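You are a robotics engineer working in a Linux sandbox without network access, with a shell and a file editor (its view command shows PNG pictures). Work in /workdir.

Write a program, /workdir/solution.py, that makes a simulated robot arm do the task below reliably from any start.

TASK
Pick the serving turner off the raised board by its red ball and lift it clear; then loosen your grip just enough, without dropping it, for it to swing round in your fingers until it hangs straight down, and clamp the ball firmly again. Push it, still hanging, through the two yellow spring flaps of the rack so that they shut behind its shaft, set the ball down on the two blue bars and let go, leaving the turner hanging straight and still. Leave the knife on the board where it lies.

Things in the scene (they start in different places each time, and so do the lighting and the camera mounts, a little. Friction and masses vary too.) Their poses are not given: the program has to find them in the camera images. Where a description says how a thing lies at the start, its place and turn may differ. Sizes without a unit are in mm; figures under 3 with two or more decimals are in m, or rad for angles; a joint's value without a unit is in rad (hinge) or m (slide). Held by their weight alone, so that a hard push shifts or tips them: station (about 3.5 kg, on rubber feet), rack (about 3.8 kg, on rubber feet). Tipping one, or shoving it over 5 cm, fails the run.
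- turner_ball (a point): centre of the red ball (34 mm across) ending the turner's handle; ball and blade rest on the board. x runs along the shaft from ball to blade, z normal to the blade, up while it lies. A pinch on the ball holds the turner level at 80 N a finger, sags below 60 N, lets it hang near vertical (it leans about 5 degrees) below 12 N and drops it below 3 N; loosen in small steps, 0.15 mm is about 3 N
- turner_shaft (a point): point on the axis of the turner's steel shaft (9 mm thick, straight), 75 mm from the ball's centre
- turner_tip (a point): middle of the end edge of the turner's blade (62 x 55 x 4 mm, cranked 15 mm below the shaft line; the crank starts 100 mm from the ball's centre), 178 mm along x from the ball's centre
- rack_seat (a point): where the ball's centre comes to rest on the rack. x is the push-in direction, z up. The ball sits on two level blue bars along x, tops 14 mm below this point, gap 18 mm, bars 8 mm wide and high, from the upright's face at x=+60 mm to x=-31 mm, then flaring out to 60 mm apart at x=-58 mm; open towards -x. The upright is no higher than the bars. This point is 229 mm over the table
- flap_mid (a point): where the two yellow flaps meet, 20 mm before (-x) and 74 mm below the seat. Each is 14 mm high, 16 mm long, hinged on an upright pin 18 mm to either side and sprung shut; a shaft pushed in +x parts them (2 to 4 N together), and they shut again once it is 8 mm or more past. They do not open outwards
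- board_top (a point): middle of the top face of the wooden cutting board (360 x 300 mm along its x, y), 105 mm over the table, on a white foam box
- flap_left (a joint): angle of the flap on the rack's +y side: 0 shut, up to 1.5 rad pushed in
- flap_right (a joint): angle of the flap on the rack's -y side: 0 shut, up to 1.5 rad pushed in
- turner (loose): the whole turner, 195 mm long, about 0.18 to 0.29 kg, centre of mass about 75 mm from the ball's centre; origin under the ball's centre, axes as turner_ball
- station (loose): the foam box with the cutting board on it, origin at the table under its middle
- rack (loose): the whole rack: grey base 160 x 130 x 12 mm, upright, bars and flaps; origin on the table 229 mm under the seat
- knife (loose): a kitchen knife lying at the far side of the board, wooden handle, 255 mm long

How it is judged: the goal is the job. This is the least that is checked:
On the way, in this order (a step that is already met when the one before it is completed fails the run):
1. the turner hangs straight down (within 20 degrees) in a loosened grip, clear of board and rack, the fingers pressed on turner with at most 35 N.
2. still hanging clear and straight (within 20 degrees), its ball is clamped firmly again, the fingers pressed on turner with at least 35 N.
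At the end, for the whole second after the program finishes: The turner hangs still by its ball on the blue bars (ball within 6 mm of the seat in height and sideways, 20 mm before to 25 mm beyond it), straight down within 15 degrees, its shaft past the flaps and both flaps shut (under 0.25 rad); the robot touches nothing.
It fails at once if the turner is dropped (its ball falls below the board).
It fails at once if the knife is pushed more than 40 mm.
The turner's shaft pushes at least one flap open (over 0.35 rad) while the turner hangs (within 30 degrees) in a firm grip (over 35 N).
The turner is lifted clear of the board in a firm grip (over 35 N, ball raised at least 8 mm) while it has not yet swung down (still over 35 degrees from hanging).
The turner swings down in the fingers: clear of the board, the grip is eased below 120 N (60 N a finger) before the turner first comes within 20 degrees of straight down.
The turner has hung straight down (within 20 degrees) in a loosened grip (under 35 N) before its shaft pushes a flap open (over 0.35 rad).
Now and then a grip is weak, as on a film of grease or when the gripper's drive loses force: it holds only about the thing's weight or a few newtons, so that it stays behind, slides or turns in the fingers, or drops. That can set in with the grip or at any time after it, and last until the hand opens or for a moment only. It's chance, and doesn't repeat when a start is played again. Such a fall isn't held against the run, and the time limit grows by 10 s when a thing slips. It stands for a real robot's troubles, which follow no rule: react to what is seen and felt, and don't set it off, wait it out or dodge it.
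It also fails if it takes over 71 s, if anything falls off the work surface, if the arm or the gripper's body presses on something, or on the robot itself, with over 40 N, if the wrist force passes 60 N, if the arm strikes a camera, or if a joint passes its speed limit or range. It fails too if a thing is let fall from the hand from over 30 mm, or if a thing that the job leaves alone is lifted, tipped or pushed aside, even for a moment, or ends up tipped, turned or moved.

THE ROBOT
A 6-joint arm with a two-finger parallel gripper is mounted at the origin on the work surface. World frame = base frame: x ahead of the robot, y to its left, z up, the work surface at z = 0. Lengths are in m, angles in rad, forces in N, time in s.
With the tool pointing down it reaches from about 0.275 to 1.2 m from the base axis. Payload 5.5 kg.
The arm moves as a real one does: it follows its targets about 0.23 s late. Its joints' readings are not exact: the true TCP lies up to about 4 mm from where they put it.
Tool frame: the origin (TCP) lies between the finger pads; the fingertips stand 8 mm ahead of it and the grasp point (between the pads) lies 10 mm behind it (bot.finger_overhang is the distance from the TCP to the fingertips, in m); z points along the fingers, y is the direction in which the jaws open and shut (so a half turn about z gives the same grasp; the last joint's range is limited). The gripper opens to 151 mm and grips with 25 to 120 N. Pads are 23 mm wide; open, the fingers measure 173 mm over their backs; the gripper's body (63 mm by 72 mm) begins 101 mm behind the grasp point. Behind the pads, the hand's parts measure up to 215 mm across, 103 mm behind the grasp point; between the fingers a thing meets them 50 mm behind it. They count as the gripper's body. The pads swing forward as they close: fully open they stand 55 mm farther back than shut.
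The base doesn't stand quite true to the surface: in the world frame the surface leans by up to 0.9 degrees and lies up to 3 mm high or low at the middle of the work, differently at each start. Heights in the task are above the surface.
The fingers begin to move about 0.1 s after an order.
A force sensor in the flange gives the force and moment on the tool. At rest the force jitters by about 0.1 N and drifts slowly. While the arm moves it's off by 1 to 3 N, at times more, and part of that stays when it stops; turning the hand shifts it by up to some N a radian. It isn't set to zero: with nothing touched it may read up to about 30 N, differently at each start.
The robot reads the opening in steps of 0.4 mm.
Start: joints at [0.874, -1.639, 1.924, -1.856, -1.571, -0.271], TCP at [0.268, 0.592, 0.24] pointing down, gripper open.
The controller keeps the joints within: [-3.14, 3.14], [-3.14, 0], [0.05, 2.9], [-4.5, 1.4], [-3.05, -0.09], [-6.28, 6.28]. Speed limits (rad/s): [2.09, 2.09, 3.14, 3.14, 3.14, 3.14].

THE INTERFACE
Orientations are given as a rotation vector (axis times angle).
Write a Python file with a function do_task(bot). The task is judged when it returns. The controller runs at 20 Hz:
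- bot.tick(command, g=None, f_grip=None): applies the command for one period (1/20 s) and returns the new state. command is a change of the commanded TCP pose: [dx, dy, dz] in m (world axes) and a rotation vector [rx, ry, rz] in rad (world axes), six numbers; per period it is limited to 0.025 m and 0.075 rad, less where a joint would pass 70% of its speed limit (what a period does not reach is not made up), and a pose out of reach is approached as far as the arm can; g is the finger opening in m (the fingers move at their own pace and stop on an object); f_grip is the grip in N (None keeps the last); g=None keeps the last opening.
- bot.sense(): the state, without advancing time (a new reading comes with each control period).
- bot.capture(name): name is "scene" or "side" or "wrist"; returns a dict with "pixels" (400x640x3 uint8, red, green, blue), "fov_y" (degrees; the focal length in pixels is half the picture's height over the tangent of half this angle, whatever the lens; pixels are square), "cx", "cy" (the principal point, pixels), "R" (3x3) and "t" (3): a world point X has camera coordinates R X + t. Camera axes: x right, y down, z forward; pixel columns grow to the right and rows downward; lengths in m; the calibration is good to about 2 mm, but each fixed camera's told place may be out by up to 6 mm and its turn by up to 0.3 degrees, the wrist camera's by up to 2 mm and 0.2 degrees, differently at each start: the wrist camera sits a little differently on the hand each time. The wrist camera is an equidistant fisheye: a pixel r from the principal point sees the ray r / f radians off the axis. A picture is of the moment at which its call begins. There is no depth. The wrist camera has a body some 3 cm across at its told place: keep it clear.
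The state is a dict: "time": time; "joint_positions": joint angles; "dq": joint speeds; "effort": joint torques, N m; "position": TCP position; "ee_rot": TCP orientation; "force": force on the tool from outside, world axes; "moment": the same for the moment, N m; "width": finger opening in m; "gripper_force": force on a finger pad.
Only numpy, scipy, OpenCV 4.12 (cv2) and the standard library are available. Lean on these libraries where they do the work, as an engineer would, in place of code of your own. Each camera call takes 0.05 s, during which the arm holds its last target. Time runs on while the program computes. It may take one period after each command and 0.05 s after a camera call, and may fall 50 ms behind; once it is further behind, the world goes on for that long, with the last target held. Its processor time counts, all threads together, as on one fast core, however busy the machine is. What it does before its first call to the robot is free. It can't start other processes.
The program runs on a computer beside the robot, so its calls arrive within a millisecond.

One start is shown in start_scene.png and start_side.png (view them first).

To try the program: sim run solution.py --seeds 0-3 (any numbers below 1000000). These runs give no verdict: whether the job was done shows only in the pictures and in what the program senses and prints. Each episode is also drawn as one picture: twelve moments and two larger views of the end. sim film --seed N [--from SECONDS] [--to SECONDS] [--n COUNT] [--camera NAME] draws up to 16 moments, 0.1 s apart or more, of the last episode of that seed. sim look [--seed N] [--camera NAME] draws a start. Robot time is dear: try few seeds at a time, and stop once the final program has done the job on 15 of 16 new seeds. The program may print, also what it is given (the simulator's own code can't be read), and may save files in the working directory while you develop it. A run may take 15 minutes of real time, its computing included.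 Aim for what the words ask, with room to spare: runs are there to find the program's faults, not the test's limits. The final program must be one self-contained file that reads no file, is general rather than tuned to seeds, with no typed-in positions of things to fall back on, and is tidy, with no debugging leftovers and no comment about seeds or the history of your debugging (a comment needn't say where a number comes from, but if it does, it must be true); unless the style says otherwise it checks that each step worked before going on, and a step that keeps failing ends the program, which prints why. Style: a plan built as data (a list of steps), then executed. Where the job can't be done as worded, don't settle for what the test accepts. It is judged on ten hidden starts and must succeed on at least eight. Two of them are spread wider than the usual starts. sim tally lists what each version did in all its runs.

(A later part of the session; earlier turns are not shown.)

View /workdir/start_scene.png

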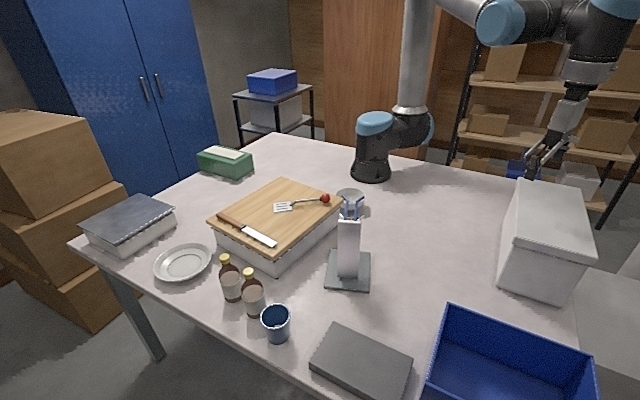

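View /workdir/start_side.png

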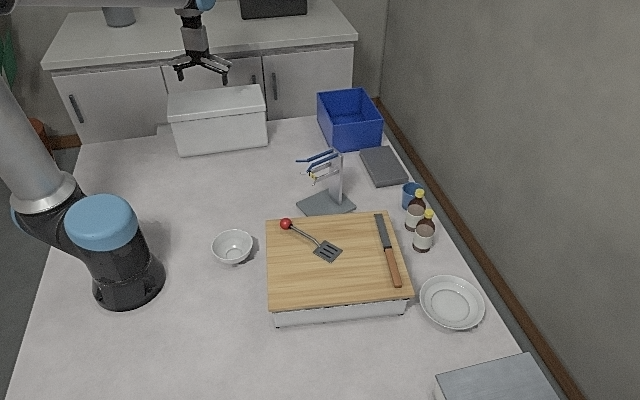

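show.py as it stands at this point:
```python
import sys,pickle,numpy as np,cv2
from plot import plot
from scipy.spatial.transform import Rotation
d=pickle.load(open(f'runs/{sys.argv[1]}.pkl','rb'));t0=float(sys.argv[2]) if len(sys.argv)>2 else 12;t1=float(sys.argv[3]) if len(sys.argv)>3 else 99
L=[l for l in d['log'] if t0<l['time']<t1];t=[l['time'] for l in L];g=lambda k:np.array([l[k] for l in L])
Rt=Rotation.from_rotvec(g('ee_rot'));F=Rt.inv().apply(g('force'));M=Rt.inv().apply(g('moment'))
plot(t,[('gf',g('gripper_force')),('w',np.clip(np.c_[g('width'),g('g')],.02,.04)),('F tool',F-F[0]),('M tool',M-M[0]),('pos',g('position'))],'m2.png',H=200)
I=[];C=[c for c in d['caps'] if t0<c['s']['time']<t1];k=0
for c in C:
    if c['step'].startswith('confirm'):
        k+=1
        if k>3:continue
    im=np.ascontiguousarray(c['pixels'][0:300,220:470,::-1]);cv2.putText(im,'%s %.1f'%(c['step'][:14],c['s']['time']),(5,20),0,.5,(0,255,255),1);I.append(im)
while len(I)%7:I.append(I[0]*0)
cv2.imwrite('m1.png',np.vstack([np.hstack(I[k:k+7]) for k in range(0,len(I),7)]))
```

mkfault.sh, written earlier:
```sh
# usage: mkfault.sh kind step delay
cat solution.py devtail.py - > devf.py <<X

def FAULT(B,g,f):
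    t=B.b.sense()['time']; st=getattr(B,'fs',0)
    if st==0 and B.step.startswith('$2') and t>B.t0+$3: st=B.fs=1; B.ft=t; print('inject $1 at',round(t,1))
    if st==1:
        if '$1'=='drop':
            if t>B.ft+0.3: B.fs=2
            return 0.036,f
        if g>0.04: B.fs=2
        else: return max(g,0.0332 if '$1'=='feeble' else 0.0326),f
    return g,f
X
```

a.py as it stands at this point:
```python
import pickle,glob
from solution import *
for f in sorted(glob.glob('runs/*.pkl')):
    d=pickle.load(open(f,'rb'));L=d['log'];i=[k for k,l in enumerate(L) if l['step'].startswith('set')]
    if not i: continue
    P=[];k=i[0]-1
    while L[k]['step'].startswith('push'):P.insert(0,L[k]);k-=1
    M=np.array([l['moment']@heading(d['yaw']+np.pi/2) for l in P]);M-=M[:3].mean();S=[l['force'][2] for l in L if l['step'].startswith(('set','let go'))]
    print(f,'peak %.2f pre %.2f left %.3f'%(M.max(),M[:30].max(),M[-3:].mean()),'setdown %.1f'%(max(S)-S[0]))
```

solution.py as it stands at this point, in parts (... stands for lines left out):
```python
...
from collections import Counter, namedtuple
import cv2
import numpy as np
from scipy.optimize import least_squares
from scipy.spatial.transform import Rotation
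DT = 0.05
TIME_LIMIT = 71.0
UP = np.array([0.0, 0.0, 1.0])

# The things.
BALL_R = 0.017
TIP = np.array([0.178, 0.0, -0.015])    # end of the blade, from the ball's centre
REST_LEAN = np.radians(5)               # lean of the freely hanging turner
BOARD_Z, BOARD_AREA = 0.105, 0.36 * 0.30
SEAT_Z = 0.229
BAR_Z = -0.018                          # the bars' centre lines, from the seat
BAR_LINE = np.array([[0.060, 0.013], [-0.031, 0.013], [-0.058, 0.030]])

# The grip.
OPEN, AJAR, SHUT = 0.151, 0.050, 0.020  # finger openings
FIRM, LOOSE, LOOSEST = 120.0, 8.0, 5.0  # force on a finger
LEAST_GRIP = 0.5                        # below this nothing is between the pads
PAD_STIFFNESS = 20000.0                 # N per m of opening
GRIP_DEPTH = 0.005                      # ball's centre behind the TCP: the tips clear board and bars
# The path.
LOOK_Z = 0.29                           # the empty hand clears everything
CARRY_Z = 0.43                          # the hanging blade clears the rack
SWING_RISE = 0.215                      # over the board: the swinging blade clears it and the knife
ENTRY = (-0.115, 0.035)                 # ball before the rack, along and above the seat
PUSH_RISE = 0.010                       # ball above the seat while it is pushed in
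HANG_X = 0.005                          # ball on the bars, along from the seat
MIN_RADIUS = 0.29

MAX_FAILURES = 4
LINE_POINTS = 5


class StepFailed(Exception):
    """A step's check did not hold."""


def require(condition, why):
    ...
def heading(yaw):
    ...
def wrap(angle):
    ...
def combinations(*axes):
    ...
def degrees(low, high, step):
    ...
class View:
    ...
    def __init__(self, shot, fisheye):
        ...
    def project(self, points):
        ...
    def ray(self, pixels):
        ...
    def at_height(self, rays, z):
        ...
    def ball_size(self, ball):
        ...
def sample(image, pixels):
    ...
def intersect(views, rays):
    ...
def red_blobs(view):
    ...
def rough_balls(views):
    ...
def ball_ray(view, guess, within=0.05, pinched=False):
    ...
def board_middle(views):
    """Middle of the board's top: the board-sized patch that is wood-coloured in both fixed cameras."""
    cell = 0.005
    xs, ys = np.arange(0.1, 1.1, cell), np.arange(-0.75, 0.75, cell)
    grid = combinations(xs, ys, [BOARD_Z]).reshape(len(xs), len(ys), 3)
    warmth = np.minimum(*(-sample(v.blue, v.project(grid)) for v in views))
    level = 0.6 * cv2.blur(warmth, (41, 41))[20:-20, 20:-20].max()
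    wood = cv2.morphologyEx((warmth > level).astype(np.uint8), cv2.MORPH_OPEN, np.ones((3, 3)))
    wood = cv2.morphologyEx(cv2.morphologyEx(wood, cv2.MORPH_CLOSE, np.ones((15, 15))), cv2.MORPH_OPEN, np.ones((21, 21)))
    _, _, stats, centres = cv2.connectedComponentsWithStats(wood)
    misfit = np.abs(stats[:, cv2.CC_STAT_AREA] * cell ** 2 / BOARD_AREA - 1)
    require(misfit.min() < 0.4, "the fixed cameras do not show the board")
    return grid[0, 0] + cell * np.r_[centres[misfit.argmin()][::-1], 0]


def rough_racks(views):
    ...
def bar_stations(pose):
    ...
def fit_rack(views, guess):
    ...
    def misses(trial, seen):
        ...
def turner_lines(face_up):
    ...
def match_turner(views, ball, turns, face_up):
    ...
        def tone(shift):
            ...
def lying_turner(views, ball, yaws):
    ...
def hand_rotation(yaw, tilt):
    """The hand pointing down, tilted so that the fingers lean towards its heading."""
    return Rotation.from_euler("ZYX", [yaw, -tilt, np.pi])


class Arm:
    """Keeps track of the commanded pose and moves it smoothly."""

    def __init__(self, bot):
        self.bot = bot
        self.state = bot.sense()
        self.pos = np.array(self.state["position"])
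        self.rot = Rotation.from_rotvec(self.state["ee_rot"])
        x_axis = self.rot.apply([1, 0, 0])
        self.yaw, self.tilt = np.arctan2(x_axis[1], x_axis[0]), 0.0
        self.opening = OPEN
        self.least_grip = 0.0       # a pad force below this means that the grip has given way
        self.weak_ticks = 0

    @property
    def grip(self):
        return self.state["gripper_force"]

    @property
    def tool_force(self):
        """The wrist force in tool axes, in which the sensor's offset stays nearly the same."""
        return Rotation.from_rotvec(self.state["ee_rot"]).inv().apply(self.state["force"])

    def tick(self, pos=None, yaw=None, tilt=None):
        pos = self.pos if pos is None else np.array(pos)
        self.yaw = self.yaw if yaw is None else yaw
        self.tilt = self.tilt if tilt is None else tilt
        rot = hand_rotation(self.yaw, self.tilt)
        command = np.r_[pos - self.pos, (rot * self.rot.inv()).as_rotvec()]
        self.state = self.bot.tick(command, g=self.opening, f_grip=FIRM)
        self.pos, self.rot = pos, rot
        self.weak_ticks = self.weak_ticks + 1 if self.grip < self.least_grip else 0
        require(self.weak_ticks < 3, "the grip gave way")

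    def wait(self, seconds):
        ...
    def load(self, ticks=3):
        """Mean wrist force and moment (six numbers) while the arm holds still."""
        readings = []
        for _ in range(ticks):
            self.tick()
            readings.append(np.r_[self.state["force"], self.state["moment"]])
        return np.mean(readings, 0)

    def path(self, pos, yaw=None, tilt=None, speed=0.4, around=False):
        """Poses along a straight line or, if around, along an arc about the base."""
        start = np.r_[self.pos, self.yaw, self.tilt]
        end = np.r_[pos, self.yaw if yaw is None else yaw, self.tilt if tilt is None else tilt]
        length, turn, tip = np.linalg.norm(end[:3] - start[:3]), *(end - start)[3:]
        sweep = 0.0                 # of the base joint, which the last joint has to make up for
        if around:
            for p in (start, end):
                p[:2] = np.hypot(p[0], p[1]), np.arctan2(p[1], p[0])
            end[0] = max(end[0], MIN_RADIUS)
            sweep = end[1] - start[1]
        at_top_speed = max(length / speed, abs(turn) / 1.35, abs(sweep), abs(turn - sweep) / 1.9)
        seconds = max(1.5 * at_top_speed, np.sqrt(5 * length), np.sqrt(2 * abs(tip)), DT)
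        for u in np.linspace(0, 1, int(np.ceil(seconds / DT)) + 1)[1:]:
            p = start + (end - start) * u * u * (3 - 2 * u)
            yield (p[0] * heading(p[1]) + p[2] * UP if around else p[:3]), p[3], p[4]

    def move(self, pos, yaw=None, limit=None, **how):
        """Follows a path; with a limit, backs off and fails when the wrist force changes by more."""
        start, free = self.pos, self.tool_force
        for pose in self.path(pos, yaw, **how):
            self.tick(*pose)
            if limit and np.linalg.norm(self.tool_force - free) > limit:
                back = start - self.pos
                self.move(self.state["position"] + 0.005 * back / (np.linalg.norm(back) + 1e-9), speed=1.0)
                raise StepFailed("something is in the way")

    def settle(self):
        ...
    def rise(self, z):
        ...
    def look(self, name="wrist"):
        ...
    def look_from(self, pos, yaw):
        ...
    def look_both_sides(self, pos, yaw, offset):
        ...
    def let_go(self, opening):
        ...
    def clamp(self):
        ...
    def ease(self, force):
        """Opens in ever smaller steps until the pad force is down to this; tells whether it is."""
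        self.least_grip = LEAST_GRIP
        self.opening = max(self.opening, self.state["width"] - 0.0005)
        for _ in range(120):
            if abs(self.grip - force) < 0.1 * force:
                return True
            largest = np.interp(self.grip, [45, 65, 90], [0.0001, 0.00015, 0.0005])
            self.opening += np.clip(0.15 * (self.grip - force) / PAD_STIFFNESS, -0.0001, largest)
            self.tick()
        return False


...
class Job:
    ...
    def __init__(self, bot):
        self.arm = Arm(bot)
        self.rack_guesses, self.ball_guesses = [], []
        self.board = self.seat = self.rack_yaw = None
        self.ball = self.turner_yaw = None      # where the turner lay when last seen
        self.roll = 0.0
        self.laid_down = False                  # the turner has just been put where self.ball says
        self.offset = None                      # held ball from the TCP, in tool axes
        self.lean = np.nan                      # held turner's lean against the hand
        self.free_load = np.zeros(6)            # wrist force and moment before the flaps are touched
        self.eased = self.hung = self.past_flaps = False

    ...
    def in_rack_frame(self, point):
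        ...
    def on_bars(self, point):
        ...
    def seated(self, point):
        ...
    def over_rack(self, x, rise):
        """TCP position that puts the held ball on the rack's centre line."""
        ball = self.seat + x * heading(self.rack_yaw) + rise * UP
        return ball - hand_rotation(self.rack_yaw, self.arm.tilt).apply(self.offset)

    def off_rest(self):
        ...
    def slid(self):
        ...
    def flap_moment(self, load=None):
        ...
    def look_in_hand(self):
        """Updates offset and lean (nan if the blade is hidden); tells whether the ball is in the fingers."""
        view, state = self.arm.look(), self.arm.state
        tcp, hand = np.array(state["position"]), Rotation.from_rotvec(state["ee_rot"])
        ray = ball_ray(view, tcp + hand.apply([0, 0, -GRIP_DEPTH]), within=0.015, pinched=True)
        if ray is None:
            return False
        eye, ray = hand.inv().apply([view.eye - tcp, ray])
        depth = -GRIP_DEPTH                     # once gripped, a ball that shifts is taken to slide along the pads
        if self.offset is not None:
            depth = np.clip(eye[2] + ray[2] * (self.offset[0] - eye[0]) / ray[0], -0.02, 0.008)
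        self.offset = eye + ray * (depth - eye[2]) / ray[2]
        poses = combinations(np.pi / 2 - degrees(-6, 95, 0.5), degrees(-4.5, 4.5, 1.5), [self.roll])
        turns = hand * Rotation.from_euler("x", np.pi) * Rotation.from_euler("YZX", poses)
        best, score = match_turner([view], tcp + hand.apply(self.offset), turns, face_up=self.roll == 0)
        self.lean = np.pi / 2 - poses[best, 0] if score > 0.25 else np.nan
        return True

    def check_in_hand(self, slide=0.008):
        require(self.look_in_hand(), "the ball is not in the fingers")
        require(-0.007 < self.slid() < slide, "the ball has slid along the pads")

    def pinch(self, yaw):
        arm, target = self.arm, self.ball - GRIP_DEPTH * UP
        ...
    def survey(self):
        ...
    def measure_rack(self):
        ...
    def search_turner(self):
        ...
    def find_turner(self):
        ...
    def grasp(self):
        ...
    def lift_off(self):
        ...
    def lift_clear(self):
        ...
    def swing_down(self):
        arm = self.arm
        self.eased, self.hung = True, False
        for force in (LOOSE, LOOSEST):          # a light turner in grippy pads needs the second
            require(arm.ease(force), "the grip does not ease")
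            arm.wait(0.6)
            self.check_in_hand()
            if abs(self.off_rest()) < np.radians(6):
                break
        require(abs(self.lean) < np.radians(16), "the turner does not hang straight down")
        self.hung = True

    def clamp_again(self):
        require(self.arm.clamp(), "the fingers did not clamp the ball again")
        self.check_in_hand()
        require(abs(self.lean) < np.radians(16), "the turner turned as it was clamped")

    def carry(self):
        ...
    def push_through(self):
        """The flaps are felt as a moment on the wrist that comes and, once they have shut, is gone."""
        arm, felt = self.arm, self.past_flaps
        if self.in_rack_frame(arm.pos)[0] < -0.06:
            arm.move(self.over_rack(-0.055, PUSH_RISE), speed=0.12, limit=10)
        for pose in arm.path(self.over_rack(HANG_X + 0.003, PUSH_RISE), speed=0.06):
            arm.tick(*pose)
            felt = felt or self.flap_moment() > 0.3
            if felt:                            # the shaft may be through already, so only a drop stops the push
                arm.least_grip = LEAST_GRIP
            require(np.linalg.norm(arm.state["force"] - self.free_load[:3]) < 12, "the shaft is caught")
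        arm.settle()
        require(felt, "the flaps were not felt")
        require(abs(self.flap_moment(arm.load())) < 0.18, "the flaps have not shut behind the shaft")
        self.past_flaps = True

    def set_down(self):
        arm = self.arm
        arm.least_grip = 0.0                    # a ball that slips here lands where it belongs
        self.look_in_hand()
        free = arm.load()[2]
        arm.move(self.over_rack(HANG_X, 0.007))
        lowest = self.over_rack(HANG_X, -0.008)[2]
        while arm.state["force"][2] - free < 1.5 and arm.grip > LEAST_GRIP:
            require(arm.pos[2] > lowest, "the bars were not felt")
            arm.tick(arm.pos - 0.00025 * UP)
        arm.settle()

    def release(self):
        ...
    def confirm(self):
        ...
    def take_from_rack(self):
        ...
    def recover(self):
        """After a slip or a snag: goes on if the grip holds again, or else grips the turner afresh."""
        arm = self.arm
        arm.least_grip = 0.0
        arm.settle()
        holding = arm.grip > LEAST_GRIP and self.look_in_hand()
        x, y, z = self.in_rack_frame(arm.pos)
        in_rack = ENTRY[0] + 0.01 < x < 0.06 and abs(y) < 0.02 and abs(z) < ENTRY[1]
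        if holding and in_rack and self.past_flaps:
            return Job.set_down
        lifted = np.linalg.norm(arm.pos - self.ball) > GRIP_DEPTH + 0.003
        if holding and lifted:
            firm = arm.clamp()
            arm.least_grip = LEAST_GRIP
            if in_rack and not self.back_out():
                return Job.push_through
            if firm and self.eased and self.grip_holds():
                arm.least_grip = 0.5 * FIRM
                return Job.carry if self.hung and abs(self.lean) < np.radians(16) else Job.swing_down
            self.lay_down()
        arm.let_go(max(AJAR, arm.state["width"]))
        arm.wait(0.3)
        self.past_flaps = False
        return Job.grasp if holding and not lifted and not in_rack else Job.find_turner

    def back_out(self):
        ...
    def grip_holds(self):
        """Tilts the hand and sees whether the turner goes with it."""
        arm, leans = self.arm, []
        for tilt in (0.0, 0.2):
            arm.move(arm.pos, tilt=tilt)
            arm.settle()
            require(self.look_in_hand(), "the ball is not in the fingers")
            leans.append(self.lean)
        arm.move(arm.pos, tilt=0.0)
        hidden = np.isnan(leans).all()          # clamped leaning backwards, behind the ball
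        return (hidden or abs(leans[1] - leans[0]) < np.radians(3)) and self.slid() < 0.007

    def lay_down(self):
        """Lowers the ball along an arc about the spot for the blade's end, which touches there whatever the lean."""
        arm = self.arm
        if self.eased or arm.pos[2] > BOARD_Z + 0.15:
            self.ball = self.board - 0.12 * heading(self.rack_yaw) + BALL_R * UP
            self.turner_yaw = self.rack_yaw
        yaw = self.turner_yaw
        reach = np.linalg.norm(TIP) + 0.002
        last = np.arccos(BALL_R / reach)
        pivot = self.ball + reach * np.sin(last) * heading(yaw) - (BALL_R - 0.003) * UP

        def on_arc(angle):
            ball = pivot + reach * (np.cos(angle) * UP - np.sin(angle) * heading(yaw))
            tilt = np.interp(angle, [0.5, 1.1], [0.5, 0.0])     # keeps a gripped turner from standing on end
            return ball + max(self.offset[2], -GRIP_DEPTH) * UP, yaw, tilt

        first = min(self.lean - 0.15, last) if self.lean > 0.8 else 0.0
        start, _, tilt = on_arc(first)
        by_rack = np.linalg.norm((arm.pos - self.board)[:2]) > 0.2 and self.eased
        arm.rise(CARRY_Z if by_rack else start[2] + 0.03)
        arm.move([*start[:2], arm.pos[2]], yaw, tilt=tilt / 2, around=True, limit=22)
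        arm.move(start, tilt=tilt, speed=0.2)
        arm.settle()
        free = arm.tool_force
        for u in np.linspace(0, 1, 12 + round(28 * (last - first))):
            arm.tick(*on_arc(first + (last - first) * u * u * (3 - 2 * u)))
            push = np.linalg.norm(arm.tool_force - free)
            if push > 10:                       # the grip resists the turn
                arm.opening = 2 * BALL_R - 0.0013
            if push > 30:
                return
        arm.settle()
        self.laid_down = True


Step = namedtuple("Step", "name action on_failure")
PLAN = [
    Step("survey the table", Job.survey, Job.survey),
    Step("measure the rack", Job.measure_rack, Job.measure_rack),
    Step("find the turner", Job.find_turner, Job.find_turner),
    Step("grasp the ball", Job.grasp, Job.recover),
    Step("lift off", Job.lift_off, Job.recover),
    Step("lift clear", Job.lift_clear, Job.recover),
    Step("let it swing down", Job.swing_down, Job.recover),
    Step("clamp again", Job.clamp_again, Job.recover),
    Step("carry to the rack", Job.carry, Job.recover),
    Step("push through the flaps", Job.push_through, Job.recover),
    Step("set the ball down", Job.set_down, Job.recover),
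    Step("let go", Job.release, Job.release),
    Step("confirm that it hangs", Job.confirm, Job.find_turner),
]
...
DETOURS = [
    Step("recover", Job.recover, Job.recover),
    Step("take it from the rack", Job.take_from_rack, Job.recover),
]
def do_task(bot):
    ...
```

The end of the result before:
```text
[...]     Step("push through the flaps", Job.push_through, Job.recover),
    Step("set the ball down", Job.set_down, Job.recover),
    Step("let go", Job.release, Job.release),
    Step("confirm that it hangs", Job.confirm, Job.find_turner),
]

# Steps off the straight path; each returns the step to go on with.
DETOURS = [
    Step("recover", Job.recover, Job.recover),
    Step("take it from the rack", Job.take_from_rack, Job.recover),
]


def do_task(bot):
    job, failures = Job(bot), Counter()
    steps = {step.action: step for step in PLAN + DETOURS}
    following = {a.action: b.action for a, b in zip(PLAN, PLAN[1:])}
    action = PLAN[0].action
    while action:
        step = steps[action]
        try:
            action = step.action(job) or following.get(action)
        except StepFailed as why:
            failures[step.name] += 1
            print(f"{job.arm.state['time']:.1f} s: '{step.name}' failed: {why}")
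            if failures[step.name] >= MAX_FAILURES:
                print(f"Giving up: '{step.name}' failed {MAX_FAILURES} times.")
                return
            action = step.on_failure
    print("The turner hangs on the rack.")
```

```bash
cd /workdir; python3 show.py 0f7ef4df 26 33; cp m1.png m3.png; python3 - <<'E'
import pickle,cv2,numpy as np
d=pickle.load(open('runs/0e40a7db.pkl','rb'))
I=[cv2.resize(c['pixels'][100:260,290:400,::-1],None,fx=2,fy=2,interpolation=cv2.INTER_CUBIC) for c in d['caps'] if 19<c['s']['time']<25 or 45<c['s']['time']<55]
a=np.hstack(I);b=cv2.imread('m3.png');W=max(a.shape[1],b.shape[1])
cv2.imwrite('m1.png',np.vstack([np.pad(x,((0,0),(0,W-x.shape[1]),(0,0))) for x in(a,b)]))
E
```

View /workdir/m1.png

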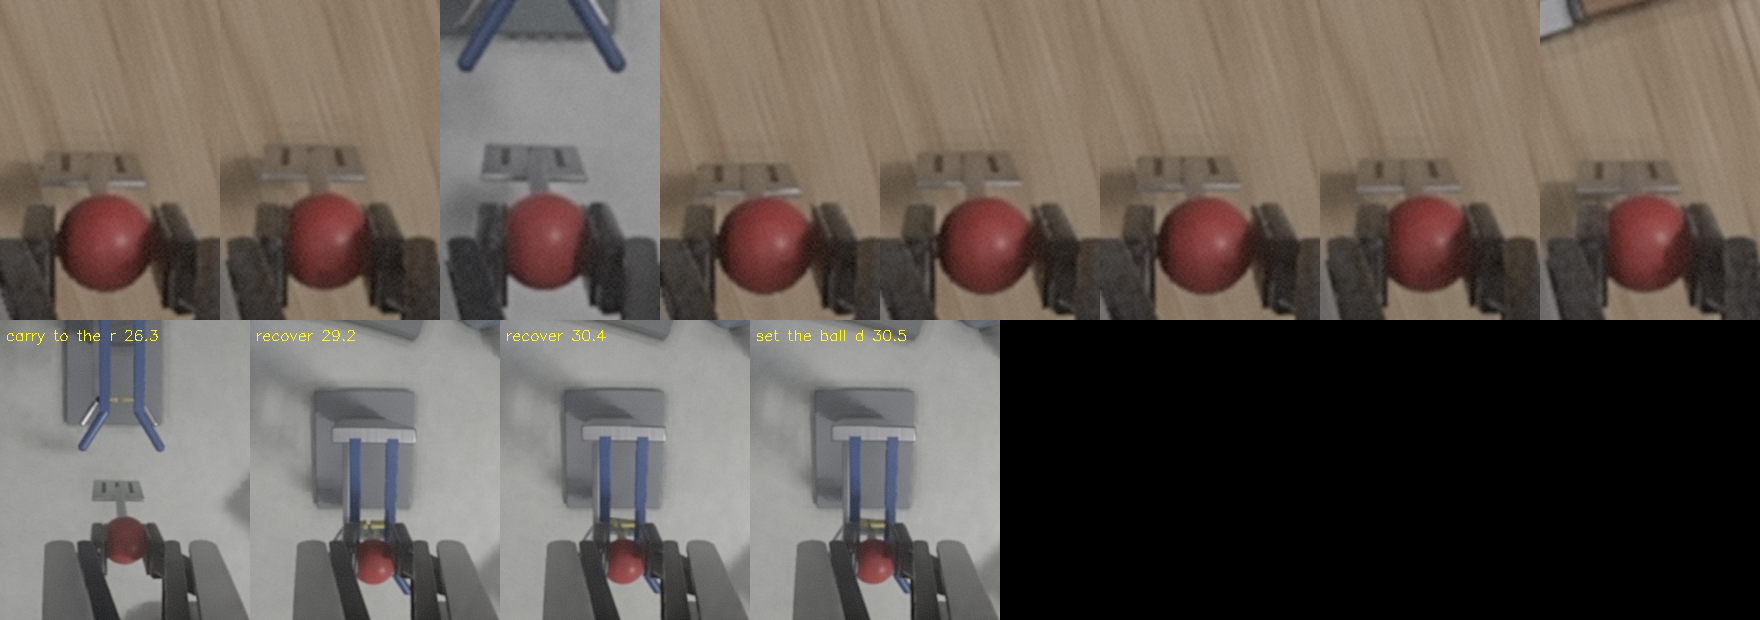

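```bash
cd /workdir; python3 - <<'E'
s=open('solution.py').read()
def rep(a,b,n=1):
    global s
    assert s.count(a)==n,(a,s.count(a))
    s=s.replace(a,b)
rep("[0.0001, 0.00015, 0.0005]","[0.00008, 0.00015, 0.0005]")
rep('''"""Updates offset and lean (nan if the blade is hidden); tells whether the ball is in the fingers."""''','''"""Updates offset and lean; tells whether the ball is in the fingers."""''')
a=s.index("        depth = -GRIP_DEPTH      ");b=s.index("    def check_in_hand")
s=s[:a]+'''        depth = -GRIP_DEPTH                     # once gripped, a ball that shifts is taken to slide down the pads
        if self.offset is not None:
            depth = eye[2] + ray[2] * (self.offset[0] - eye[0]) / ray[0]
        if not -GRIP_DEPTH - 0.008 < depth < 0.012:
            return False
        self.offset = eye + ray * (depth - eye[2]) / ray[2]
        for most in (95, 5):                    # the blade is faint only when it hangs edge-on to the camera
            poses = combinations(np.pi / 2 - degrees(-4, most, 0.5), degrees(-6, 6, 1.5), [self.roll])
            turns = hand * Rotation.from_euler("x", np.pi) * Rotation.from_euler("YZX", poses)
            best, score = match_turner([view], tcp + hand.apply(self.offset), turns, face_up=self.roll == 0)
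            if score > 0.4:
                break
        self.lean = np.pi / 2 - poses[best, 0]
        return True

'''+s[b:]
rep('require(-0.007 < self.slid() < slide, "the ball has slid along the pads")','require(self.slid() < slide, "the ball has slid down the pads")')
rep("        self.lean = np.nan                      # held","        self.lean = None                        # held")
rep('''        return ball - hand_rotation(self.rack_yaw, self.arm.tilt).apply(self.offset)''','''        offset = np.r_[self.offset[:2], max(self.offset[2], -GRIP_DEPTH)]
        return ball - hand_rotation(self.rack_yaw, self.arm.tilt).apply(offset)''')
rep("arm.move(self.over_rack(HANG_X, 0.007))","arm.move(self.over_rack(HANG_X, 0.006), limit=8)")
rep("for tilt in (0.0, 0.2):","for tilt in (0.0, -0.2):")
rep('''        hidden = np.isnan(leans).all()          # clamped leaning backwards, behind the ball
        return (hidden or abs(leans[1] - leans[0]) < np.radians(3)) and self.slid() < 0.007''','''        return leans[1] - leans[0] < np.radians(5) and self.slid() < 0.007''')
rep("        holding = arm.grip > LEAST_GRIP and self.look_in_hand()\n","        holding = arm.grip > LEAST_GRIP and self.look_in_hand()\n")
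rep('''        if holding and in_rack and self.past_flaps:
            return Job.set_down
''','''        if in_rack and x > BAR_LINE[1, 0] and holding and self.slid() > PUSH_RISE - 0.002:
            holding = False                     # the ball has come down on the bars
        if holding and in_rack and self.past_flaps:
            return Job.set_down
''')
open('solution.py','w').write(s)
E
cat > a.py <<'E'
import pickle,glob,time
from solution import *
import solution
mt=solution.match_turner;S=[]
def m2(*a,**k):
    r=mt(*a,**k);S.append(round(r[1],2));return r
solution.match_turner=m2
class A:pass
for f in sorted(glob.glob('runs/*.pkl')):
    j=Job.__new__(Job);j.arm=A();j.roll=0.;j.offset=None;o=[]
    for c in pickle.load(open(f,'rb'))['caps']:
        if c['name']=='wrist' and c['s']['gripper_force']>1 and c['step'][:3] in('let','cla','car','rec'):
            j.arm.look=lambda:View(c,True);j.arm.state=c['s'];S.clear();ok=j.look_in_hand();o.append('%.1f%s'%(np.degrees(j.lean),[float(x) for x in S]) if ok else 'none')
    print(f[5:13],*o)
E
python3 a.py; bash mkfault.sh drop "push" 1.72; sim run devf.py --seeds 16;  bash mkfault.sh blip "carry" 1.5; sim run devf.py --seeds 17
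```

```text
0d3661ef 86.5[0.76] 12.0[0.63] 9.5[0.62] 12.0[0.62] 11.5[0.74] 4.0[0.45] 12.0[0.61] 9.0[0.59] 12.0[0.61] 11.0[0.68]
0d65d9d3 11.0[0.51] 9.5[0.48] 11.5[0.5] 8.0[0.63]
0da6ef5f 11.5[0.6] 9.5[0.59] 12.0[0.6] 11.5[0.67] -4.0[0.32, 0.32] 90.5[0.72] 11.0[0.6] 10.0[0.59] 11.5[0.59] 8.5[0.62]
0e2435a9 7.0[0.75] 9.0[0.76] 9.0[0.77]
0e40a7db 1.0[0.5] 2.5[0.5] 2.5[0.45] -1.0[0.48] 1.5[0.51] 0.5[0.49] 0.0[0.48] -0.5[0.45]
0ef6c7fb 78.5[0.81] 84.0[0.77] -2.0[0.51] 3.5[0.58] 0.0[0.51] 0.0[0.52] 0.0[0.51]
0f1ed023 12.0[0.78] 11.0[0.76] 12.5[0.78] 13.0[0.77]
0f24d0d1 5.5[0.66] 7.0[0.69] 6.5[0.73] 5.0[0.67] 6.5[0.66] 6.5[0.74]
0f5d7fd7 6.0[0.48] 7.5[0.49] 7.5[0.57]
0f7ef4df 7.0[0.58] 7.0[0.58] 6.5[0.51] none none
0f90147e 9.5[0.56] 10.0[0.59] 8.5[0.57] 8.0[0.56] 8.0[0.57] 9.5[0.56] 8.5[0.56] 9.0[0.6]
0fbc85df 13.0[0.61] 10.0[0.6] 12.5[0.63] 12.5[0.55]
0fd0b73a 10.0[0.64] 10.0[0.64] 3.0[0.61] 4.0[0.61] 4.0[0.64]
0fdd91ae 2.0[0.6] 90.5[0.75] 13.5[0.68] 10.5[0.66] 13.0[0.68] 13.5[0.75]
105f04a7 11.5[0.55] 9.5[0.54] 12.0[0.56] 12.0[0.71]
107cf8ac 8.0[0.61] 9.5[0.59] 9.5[0.64]
11181e1b 12.0[0.62] 9.0[0.59] 10.5[0.62] 10.5[0.69]
seed 16: ran (49.11 s, 0.36 s of it while the program computed)
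  peaks (forces smoothed over 0.04 s; joint_speed as a share of its limit): {'wrist_N': 17.77, 'joint_speed': 0.43}
  printed:
    inject drop at 30.7
    31.0 s: 'push through the flaps' failed: the grip gave way
    The turner hangs on the rack.
    0f7ef4df |survetab@0.0 |measurac@0.4 |findtur@3.9 |graspbal@10.0 89.5(0.68,y-0.4,s-0.0) |liftoff@13.0 86.0(0.71,y-0.4,s0.2) |liftcle@14.2 85.5(0.70,y-0.4,s-1.2) |letdow@17.9 11.5(0.60,y-0.7,s-3.2) 9.5(0.57,y-0.8,s-3.3) |clampaga@23.7 12.5(0.60,y-0.7,s-1.5) |carryrac@24.4 12.5(0.62,y-0.6,s-1.5) |pushfla@28.9 |recovrec@31.0 none |findtur@31.7 |takerac@35.7 -2.5(0.30,y-0.1,s-0.0) |pushfla@39.6 |setdow@40.9 -2.5(0.33,y-0.4,s0.1) |letgo@42.8 |confihan@46.8
    seat [612.1 236.8 231.8] yaw 16 ball [588.7 229.8 230.5] roll 0.0 end [5. 0. 0.] mean 5.01 ptp 0.08 0.08
seed 16 drawn, picture: /workdir/pics/film_48_16.png
1 run
seed 17: ran (42.65 s, 0.4 s of it while the program computed)
  peaks (forces smoothed over 0.04 s; joint_speed as a share of its limit): {'wrist_N': 17.0, 'joint_speed': 0.47}
  printed:
    inject blip at 24.1
    24.3 s: 'carry to the rack' failed: the grip gave way
    The turner hangs on the rack.
    0d66413f |survetab@0.0 |measurac@0.4 |findtur@5.3 |graspbal@10.7 87.0(0.78,y-0.1,s-0.0) |liftoff@13.8 85.5(0.78,y-0.0,s0.0) |liftcle@15.0 86.5(0.77,y-0.3,s-1.4) |letdow@17.9 10.5(0.72,y-0.5,s-3.2) |clampaga@21.9 13.5(0.75,y-0.5,s-1.5) |carryrac@22.5 |recovrec@24.3 13.0(0.67,y-0.6,s-1.6) 13.0(0.64,y-0.7,s-1.5) 13.5(0.72,y-0.7,s-1.5) |carryrac@28.4 13.5(0.73,y-0.5,s-1.1) |pushfla@31.5 |setdow@34.3 17.5(0.43,y-0.5,s-0.4) |letgo@35.6 |confihan@40.3
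    seat [ 412.6 -269.   227.9] yaw 5 ball [508.6  14.  125.4] roll 0.0 end [3.8 1.8 0. ] mean 3.80 ptp 0.13 0.13
seed 17 drawn, picture: /workdir/pics/film_49_17.png
1 run
```

```bash
cd /workdir; python3 - <<'E'
s=open('solution.py').read()
def rep(a,b,n=1):
    global s
    assert s.count(a)==n,(a,s.count(a))
    s=s.replace(a,b)
s=s.replace("abs(self.lean) < np.radians(16)","abs(self.lean) < MOST_LEAN")
rep("BOARD_Z, BOARD_AREA","MOST_LEAN = np.radians(17)              # beyond this it does not count as hanging\nBOARD_Z, BOARD_AREA")
rep('''    wood = cv2.morphologyEx((warmth > level).astype(np.uint8), cv2.MORPH_OPEN, np.ones((3, 3)))
    wood = cv2.morphologyEx(cv2.morphologyEx(wood, cv2.MORPH_CLOSE, np.ones((15, 15))), cv2.MORPH_OPEN, np.ones((21, 21)))
''','''    wood = (warmth > level).astype(np.uint8)
    for operation, size in ((cv2.MORPH_OPEN, 3), (cv2.MORPH_CLOSE, 15), (cv2.MORPH_OPEN, 21)):
        wood = cv2.morphologyEx(wood, operation, np.ones((size, size)))
''')
rep("MAX_FAILURES = 4\nLINE_POINTS = 5\n","MAX_FAILURES = 4                        # of one step, before the program gives up\nLINE_POINTS = 5                         # samples along each line of the turner's model\n")
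rep("MIN_RADIUS = 0.29\n","MIN_RADIUS = 0.29                       # from the base axis\n")
rep("length, turn, tip = np.linalg.norm(end[:3] - start[:3]), *(end - start)[3:]","length = np.linalg.norm(end[:3] - start[:3])\n        turn, tip = (end - start)[3:]")
open('solution.py','w').write(s)
E
sed -n '1,60p' solution.py; awk 'length>120' solution.py; sim run solution.py --seeds 200-207
```

```text
"""Pick the turner by its ball, let it swing down in the fingers and hang it on the rack.

The fixed cameras tell roughly where things are, the wrist camera measures them, and the
pad force and the wrist sensor steer the contacts. The job is the list PLAN at the end.
Lengths are in m, angles in rad, forces in N. The hand points down and its x axis (the
camera's side) gives its heading. "Lean" is the shaft's angle from straight down, positive
with the blade towards the heading.
"""
from collections import Counter, namedtuple

import cv2
import numpy as np
from scipy.optimize import least_squares
from scipy.spatial.transform import Rotation

DT = 0.05
TIME_LIMIT = 71.0
UP = np.array([0.0, 0.0, 1.0])

# The things.
BALL_R = 0.017
TIP = np.array([0.178, 0.0, -0.015])    # end of the blade, from the ball's centre
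REST_LEAN = np.radians(5)               # lean of the freely hanging turner
MOST_LEAN = np.radians(17)              # beyond this it does not count as hanging
BOARD_Z, BOARD_AREA = 0.105, 0.36 * 0.30
SEAT_Z = 0.229
BAR_Z = -0.018                          # the bars' centre lines, from the seat
BAR_LINE = np.array([[0.060, 0.013], [-0.031, 0.013], [-0.058, 0.030]])

# The grip.
OPEN, AJAR, SHUT = 0.151, 0.050, 0.020  # finger openings
FIRM, LOOSE, LOOSEST = 120.0, 8.0, 5.0  # force on a finger
LEAST_GRIP = 0.5                        # below this nothing is between the pads
PAD_STIFFNESS = 20000.0                 # N per m of opening
GRIP_DEPTH = 0.005                      # ball's centre behind the TCP: the tips clear board and bars

# The path.
LOOK_Z = 0.29                           # the empty hand clears everything
CARRY_Z = 0.43                          # the hanging blade clears the rack
SWING_RISE = 0.215                      # over the board: the swinging blade clears it and the knife
ENTRY = (-0.115, 0.035)                 # ball before the rack, along and above the seat
PUSH_RISE = 0.010                       # ball above the seat while it is pushed in
HANG_X = 0.005                          # ball on the bars, along from the seat
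MIN_RADIUS = 0.29                       # from the base axis

MAX_FAILURES = 4                        # of one step, before the program gives up
LINE_POINTS = 5                         # samples along each line of the turner's model


class StepFailed(Exception):
    """A step's check did not hold."""


def require(condition, why):
    if not condition:
        raise StepFailed(why)


def heading(yaw):
    return np.stack([np.cos(yaw), np.sin(yaw), np.zeros_like(yaw)], -1)
seed 200: ran (39.23 s, 0.33 s of it while the program computed)
  peaks (forces smoothed over 0.04 s; joint_speed as a share of its limit): {'wrist_N': 17.11, 'joint_speed': 0.36}
  printed:
    The turner hangs on the rack.
seed 201: ran (37.43 s, 0.28 s of it while the program computed)
  peaks (forces smoothed over 0.04 s; joint_speed as a share of its limit): {'wrist_N': 15.44, 'joint_speed': 0.36}
  printed:
    The turner hangs on the rack.
seed 202: ran (41.52 s, 0.27 s of it while the program computed)
  peaks (forces smoothed over 0.04 s; joint_speed as a share of its limit): {'wrist_N': 13.38, 'joint_speed': 0.45}
  printed:
    The turner hangs on the rack.
seed 203: ran (55.14 s, 0.29 s of it while the program computed)
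  peaks (forces smoothed over 0.04 s; joint_speed as a share of its limit): {'wrist_N': 15.91, 'joint_speed': 0.43}
  printed:
    20.5 s: 'lift clear' failed: something is in the way
    The turner hangs on the rack.
seed 204: ran (39.79 s, 0.24 s of it while the program computed)
  peaks (forces smoothed over 0.04 s; joint_speed as a share of its limit): {'wrist_N': 16.19, 'joint_speed': 0.42}
  printed:
    The turner hangs on the rack.
seed 205: ran (38.38 s, 0.33 s of it while the program computed)
  peaks (forces smoothed over 0.04 s; joint_speed as a share of its limit): {'wrist_N': 17.88, 'joint_speed': 0.33}
  printed:
    The turner hangs on the rack.
seed 206: ran (36.08 s, 0.28 s of it while the program computed)
  peaks (forces smoothed over 0.04 s; joint_speed as a share of its limit): {'wrist_N': 15.4, 'joint_speed': 0.49}
  printed:
    The turner hangs on the rack.
seed 207: ran (40.76 s, 0.31 s of it while the program computed)
  peaks (forces smoothed over 0.04 s; joint_speed as a share of its limit): {'wrist_N': 18.41, 'joint_speed': 0.45}
  printed:
    The turner hangs on the rack.
seed 200 drawn, picture: /workdir/pics/film_57_200.png
seed 201 drawn, picture: /workdir/pics/film_57_201.png
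seed 202 drawn, picture: /workdir/pics/film_57_202.png
seed 203 drawn, picture: /workdir/pics/film_57_203.png
seed 204 drawn, picture: /workdir/pics/film_57_204.png
seed 205 drawn, picture: /workdir/pics/film_57_205.png
seed 206 drawn, picture: /workdir/pics/film_57_206.png
seed 207 drawn, picture: /workdir/pics/film_57_207.png
8 run
```

```bash
cd /workdir; sim film --seed 203 --from 14 --to 29 --n 12 --camera side; cat > a.py <<'E'
import pickle,glob
from solution import *
np.set_printoptions(precision=1,suppress=True,linewidth=200)
for f in sorted(glob.glob('runs/*.pkl')):
    L=pickle.load(open(f,'rb'))['log'];L=[l for l in L if l['step'].startswith(('meas','find')) and l['time']<13 and np.abs(l['dq']).max()<.01]
    R=Rotation.from_rotvec([l['ee_rot'] for l in L]);F=np.array([l['force'] for l in L]);T=R.inv().apply(F);x=R.apply([1,0,0]);y=np.unwrap(np.arctan2(x[:,1],x[:,0]))
    i,j=y.argmin(),y.argmax();print(f[5:13],'turn %.1f'%(y[j]-y[i]),F[i],'world',F[j]-F[i],'tool',T[j]-T[i])
E
python3 a.py
```

```text
picture: /workdir/pics/part_3_203.png
0d3661ef turn 2.1 [-6.7  6.4 -2.9] world [-3.3 -7.3 -0. ] tool [  4.  -10.8   0. ]
0d65d9d3 turn 1.5 [-6.3 -8.  -3.6] world [8.3 1.3 0. ] tool [-0.9 -5.3 -0. ]
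0d66413f turn 1.3 [13.3  0.9 -3.9] world [-3.3 -0.1  0.3] tool [-11.4   9.   -0.3]
0da6ef5f turn 2.2 [ 4.3 21.6  5.2] world [-6.5 -2.4  0.2] tool [32.7  5.1 -0.2]
0e2435a9 turn 1.3 [-1.3  5.7  1.3] world [-3.1  5.4 -0. ] tool [10.3 -3.1  0. ]
0e40a7db turn 1.3 [-0.2 -4.4  4.2] world [-1.6  2.8 -0.4] tool [-2.6 -5.4  0.4]
0ef6c7fb turn 4.0 [ -5.8  -4.6 -14.1] world [10.2 12.9  0.1] tool [ 2.7  3.5 -0.1]
0f1ed023 turn 1.3 [-3.1  8.6  7.2] world [ 3.  -8.  -0.2] tool [4.7 7.8 0.2]
0f24d0d1 turn 2.5 [-7.4  8.7 -5.2] world [ 0.8 -4.4  0. ] tool [ 11.6 -12.6  -0. ]
0f5d7fd7 turn 1.9 [-6.8 -5.8 -6.5] world [1.6 5.7 0.2] tool [ 9.7 -9.5 -0.2]
0f7ef4df turn 3.0 [3.5 8.1 5.4] world [ 1.7 -9.3 -0.1] tool [9.7 6.2 0.1]
0f90147e turn 2.4 [ 5.6  5.9 -2.3] world [-0.3 -1.7 -0.1] tool [ 9.9 10.1  0.1]
0fbc85df turn 2.1 [ 4.2 16.4  8.2] world [-0.3 -4.8  0. ] tool [-2.8 25.7 -0. ]
0fd0b73a turn 1.6 [  0.9 -12.4   0.8] world [ 1.5  4.5 -0. ] tool [-12.7  -5.2   0. ]
0fdd91ae turn 1.4 [ 4.2 -2.1  0.1] world [-0.3  2.1  0.4] tool [-3.   2.7 -0.4]
105f04a7 turn 2.4 [ -3.   -4.1 -12.2] world [ 2.8  2.9 -0.2] tool [ 0.2 -5.7  0.2]
107cf8ac turn 1.7 [  6.4 -12.9  -1.9] world [-4.3  3.1 -0.1] tool [-19.9  -2.2   0.1]
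11181e1b turn 1.4 [ 4.3 13.4 -2.9] world [-0.9 -2.6  0.1] tool [10.6 12.7 -0.1]
```

```bash
cd /workdir; python3 - <<'E'
s=open('solution.py').read()
def rep(a,b,n=1):
    global s
    assert s.count(a)==n,(a,s.count(a))
    s=s.replace(a,b)
a=s.index("    @property\n    def tool_force");b=s.index("    def tick(self")
s=s[:a]+'''    @property
    def force(self):
        return np.array(self.state["force"])

'''+s[b:]
rep("start, free = self.pos, self.tool_force","start, start_yaw, free = self.pos, self.yaw, self.force")
rep("if limit and np.linalg.norm(self.tool_force - free) > limit:","if limit and np.linalg.norm(self.force - free) > limit + TURN_DRIFT * abs(self.yaw - start_yaw):")
s=s.replace("arm.tool_force","arm.force").replace('arm.state["force"]','arm.force').replace('np.r_[self.state["force"], ','np.r_[self.force, ').replace("limit=22","limit=14")
rep("MIN_RADIUS = 0.29                       # from the base axis\n","MIN_RADIUS = 0.29                       # from the base axis\nTURN_DRIFT = 8.0                        # most that the force reading shifts per radian the hand turns\n")
open('solution.py','w').write(s)
E
grep -n "tool_force" solution.py; sim run solution.py --seeds 300-307 | grep -v drawn
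```

```text
seed 300: ran (39.93 s, 0.28 s of it while the program computed)
  peaks (forces smoothed over 0.04 s; joint_speed as a share of its limit): {'wrist_N': 16.27, 'joint_speed': 0.45}
  printed:
    The turner hangs on the rack.
seed 301: ran (36.61 s, 0.31 s of it while the program computed)
  peaks (forces smoothed over 0.04 s; joint_speed as a share of its limit): {'wrist_N': 17.01, 'joint_speed': 0.46}
  printed:
    The turner hangs on the rack.
seed 302: ran (37.34 s, 0.29 s of it while the program computed)
  peaks (forces smoothed over 0.04 s; joint_speed as a share of its limit): {'wrist_N': 17.84, 'joint_speed': 0.42}
  printed:
    The turner hangs on the rack.
seed 303: ran (36.69 s, 0.29 s of it while the program computed)
  peaks (forces smoothed over 0.04 s; joint_speed as a share of its limit): {'wrist_N': 15.65, 'joint_speed': 0.45}
  printed:
    The turner hangs on the rack.
seed 304: ran (37.73 s, 0.28 s of it while the program computed)
  peaks (forces smoothed over 0.04 s; joint_speed as a share of its limit): {'wrist_N': 15.33, 'joint_speed': 0.48}
  printed:
    The turner hangs on the rack.
seed 305: ran (36.77 s, 0.27 s of it while the program computed)
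  peaks (forces smoothed over 0.04 s; joint_speed as a share of its limit): {'wrist_N': 14.69, 'joint_speed': 0.47}
  printed:
    The turner hangs on the rack.
seed 306: ran (36.66 s, 0.26 s of it while the program computed)
  peaks (forces smoothed over 0.04 s; joint_speed as a share of its limit): {'wrist_N': 16.92, 'joint_speed': 0.42}
  printed:
    The turner hangs on the rack.
seed 307: ran (48.34 s, 0.29 s of it while the program computed)
  peaks (forces smoothed over 0.04 s; joint_speed as a share of its limit): {'wrist_N': 17.06, 'joint_speed': 0.46}
  printed:
    15.0 s: 'lift off' failed: the ball has slid down the pads
    The turner hangs on the rack.
8 run
```

```bash
cd /workdir; sim run solution.py --seeds 308-315 | grep -v drawn; python3 - <<'E'
import cv2,glob,numpy as np
I=[]
for s in range(300,316):
    im=cv2.imread(sorted(glob.glob(f'pics/film_*_{s}.png'))[-1]);x=cv2.resize(im[675:,600:],(480,362));cv2.putText(x,str(s),(400,25),0,.8,(0,255,255),2);I.append(x)
cv2.imwrite('m1.png',np.vstack([np.hstack(I[k:k+4]) for k in range(0,16,4)]))
E
```

View /workdir/m1.png

```text
seed 308: ran (36.98 s, 0.28 s of it while the program computed)
  peaks (forces smoothed over 0.04 s; joint_speed as a share of its limit): {'wrist_N': 19.64, 'joint_speed': 0.45}
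  printed:
    The turner hangs on the rack.
seed 309: ran (40.33 s, 0.28 s of it while the program computed)
  peaks (forces smoothed over 0.04 s; joint_speed as a share of its limit): {'wrist_N': 16.87, 'joint_speed': 0.46}
  printed:
    14.3 s: 'grasp the ball' failed: the fingers did not close firmly on the ball
    The turner hangs on the rack.
seed 310: ran (38.33 s, 0.33 s of it while the program computed)
  peaks (forces smoothed over 0.04 s; joint_speed as a share of its limit): {'wrist_N': 16.24, 'joint_speed': 0.34}
  printed:
    The turner hangs on the rack.
seed 311: ran (37.73 s, 0.28 s of it while the program computed)
  peaks (forces smoothed over 0.04 s; joint_speed as a share of its limit): {'wrist_N': 17.76, 'joint_speed': 0.45}
  printed:
    The turner hangs on the rack.
seed 312: ran (42.85 s, 0.3 s of it while the program computed)
  peaks (forces smoothed over 0.04 s; joint_speed as a share of its limit): {'wrist_N': 14.43, 'joint_speed': 0.47}
  printed:
    The turner hangs on the rack.
seed 313: ran (37.31 s, 0.31 s of it while the program computed)
  peaks (forces smoothed over 0.04 s; joint_speed as a share of its limit): {'wrist_N': 17.23, 'joint_speed': 0.39}
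  printed:
    The turner hangs on the rack.
seed 314: ran (39.3 s, 0.3 s of it while the program computed)
  peaks (forces smoothed over 0.04 s; joint_speed as a share of its limit): {'wrist_N': 15.45, 'joint_speed': 0.48}
  printed:
    13.2 s: 'grasp the ball' failed: the fingers did not close firmly on the ball
    The turner hangs on the rack.
seed 315: ran (39.89 s, 0.29 s of it while the program computed)
  peaks (forces smoothed over 0.04 s; joint_speed as a share of its limit): {'wrist_N': 16.11, 'joint_speed': 0.4}
  printed:
    13.7 s: 'grasp the ball' failed: the fingers did not close firmly on the ball
    The turner hangs on the rack.
8 run
```

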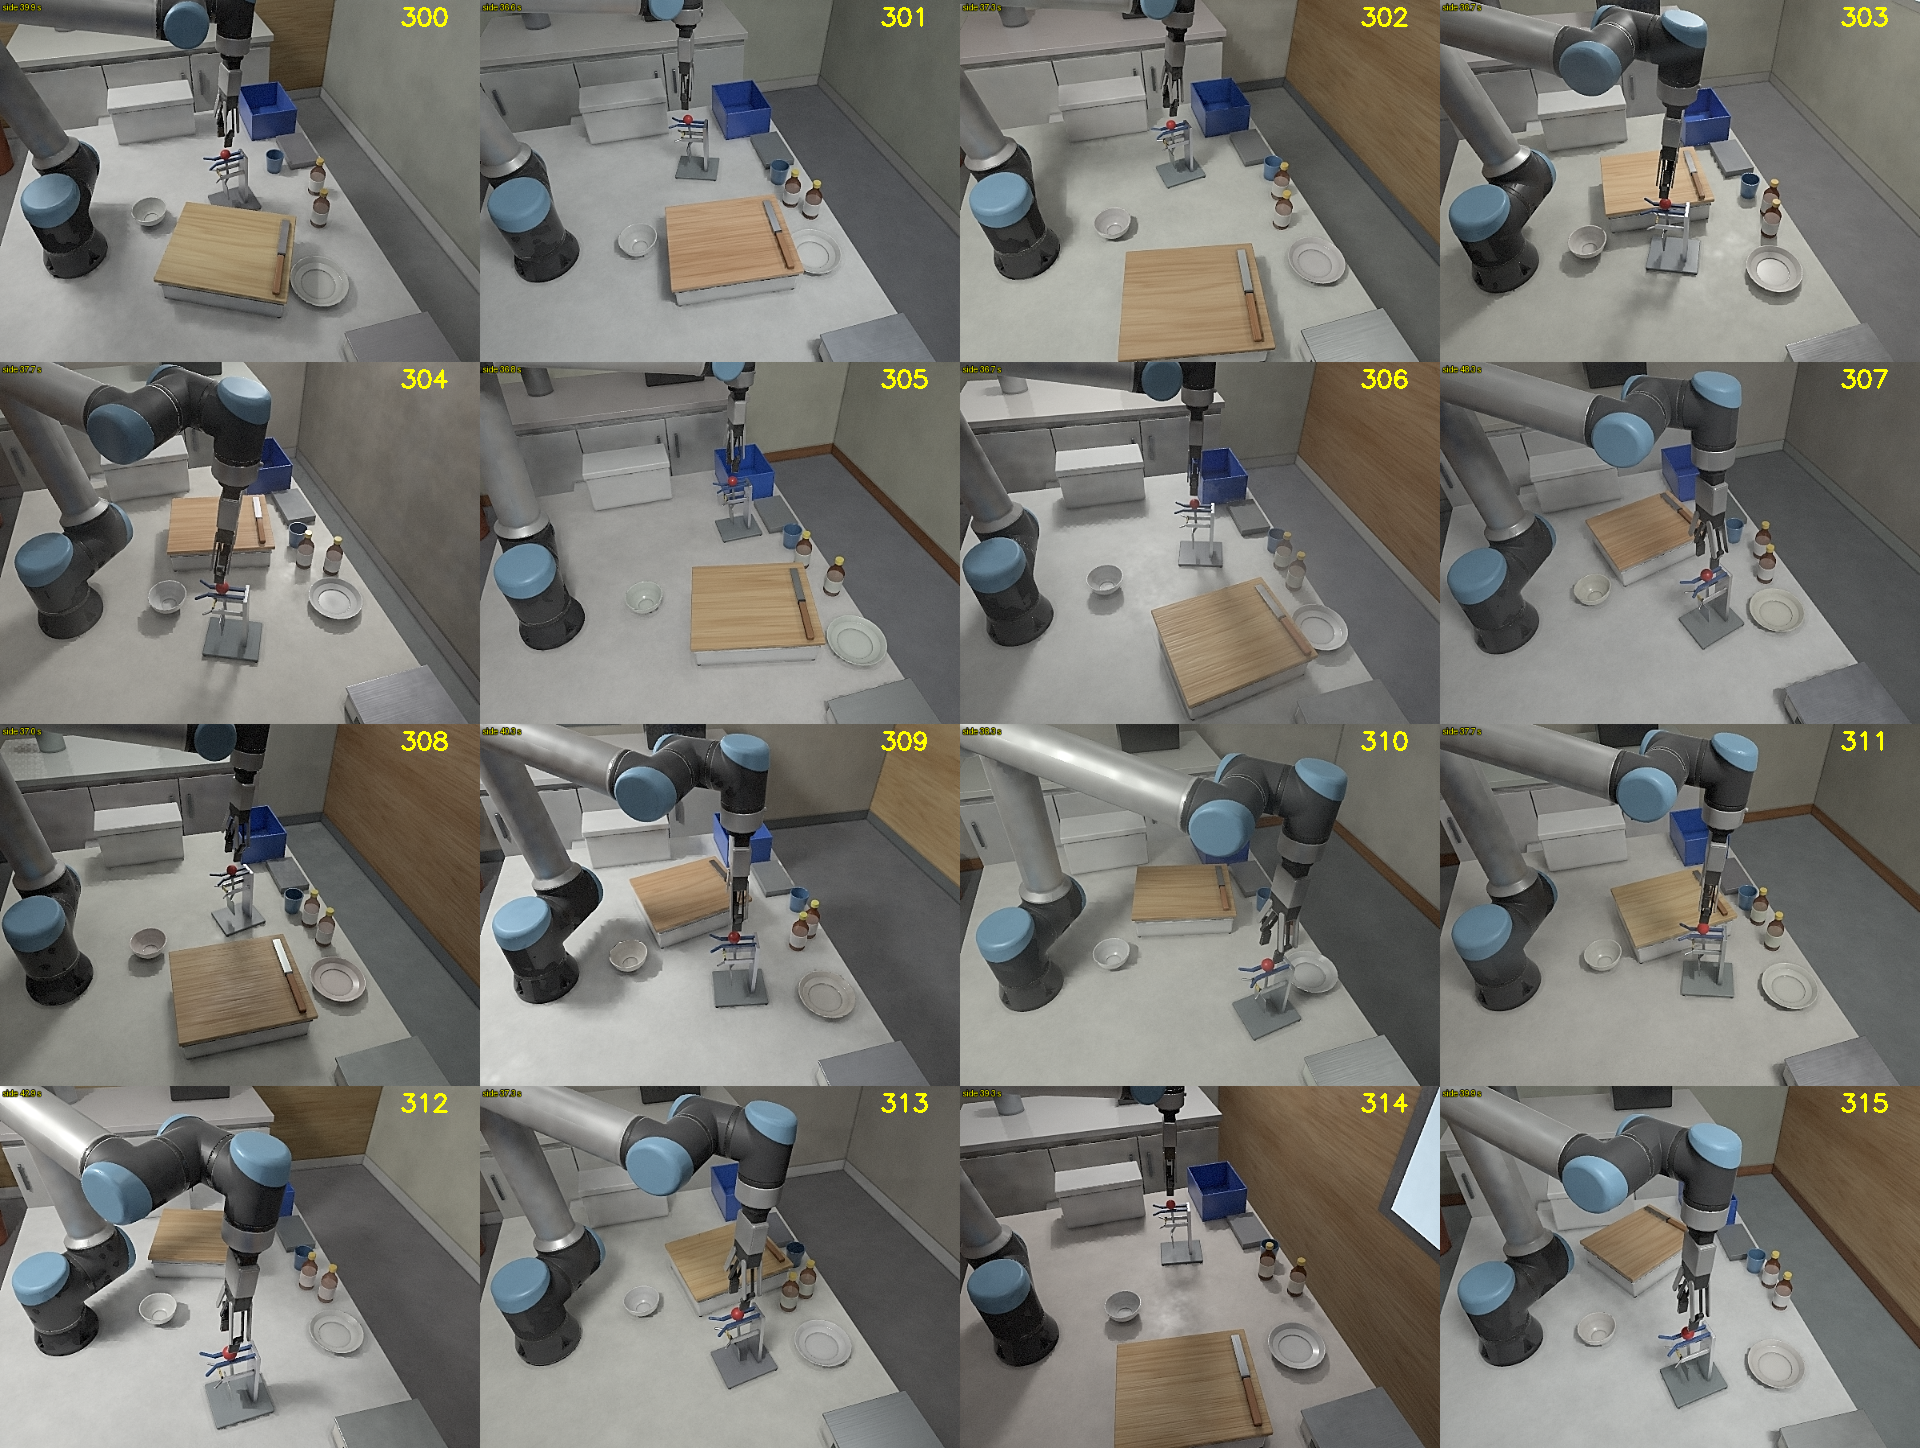

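```bash
cd /workdir; cat > a.py <<'E'
import pickle,glob
from solution import *
np.set_printoptions(precision=3,suppress=True,linewidth=200)
ok=[0,0];n=0;lim=[]
for f in sorted(glob.glob('runs/*.pkl')):
    d=pickle.load(open(f,'rb'));n+=1;V=[View(c,False) for c in d['caps'][:2]]
    ys=np.arange(-.7,0,.005);lim.append([ys[V[1].project(np.c_[ys*0+x,ys,ys*0+.21])[:,1]<390][0] for x in(.4,.6)])
    for k in(0,1):
        W=[View(c,False) for c in d['caps'][:2]];u=W[k].project(d['seat']).astype(int);W[k].blue[max(u[1]-45,0):u[1]+45,u[0]-55:u[0]+55]=0
        ok[k]+=any(np.linalg.norm(p[:2]-d['seat'][:2])<.03 for p in rough_racks(W))
print(n,'found with scene/side blanked',ok,'side view ends at y',np.max(lim,0),np.min(lim,0))
E
python3 a.py; sim tally | tail -8; mkdir -p dev && mv a.py b.py arm.py dev.py devf.py devtail.py mkfault.sh plot.py probe*.py show.py v.py vis*.py m?.png data runs dev/; ls; grep -n "open(\|pickle\|seed" solution.py
```

```text
18 found with scene/side blanked [7, 3] side view ends at y [-0.485 -0.535] [-0.52 -0.58]
version 17, devf.py: 1 runs, on seeds 14; peak wrist force 16 N, highest fall 0 mm, largest shift of a thing to be left alone 0 mm
version 18, devf.py: 1 runs, on seeds 15; peak wrist force 58 N, highest fall 196 mm, largest shift of a thing to be left alone 128 mm
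version 19, devf.py: 1 runs, on seeds 15; peak wrist force 19 N, highest fall 178 mm, largest shift of a thing to be left alone 0 mm
version 20, devf.py: 1 runs, on seeds 16; peak wrist force 65 N, highest fall 1 mm, largest shift of a thing to be left alone 0 mm
version 21, devf.py: 1 runs, on seeds 16; peak wrist force 18 N, highest fall 2 mm, largest shift of a thing to be left alone 0 mm
version 22, devf.py: 1 runs, on seeds 17; peak wrist force 17 N, highest fall 0 mm, largest shift of a thing to be left alone 0 mm
version 23, solution.py: 8 runs, on seeds 200-207; peak wrist force 18 N, highest fall 1 mm, largest shift of a thing to be left alone 0 mm
version 24, solution.py as it stands: 16 runs, on seeds 300-315; peak wrist force 20 N, highest fall 0 mm, largest shift of a thing to be left alone 0 mm
dev
pics
solution.py
start_scene.png
start_side.png
```

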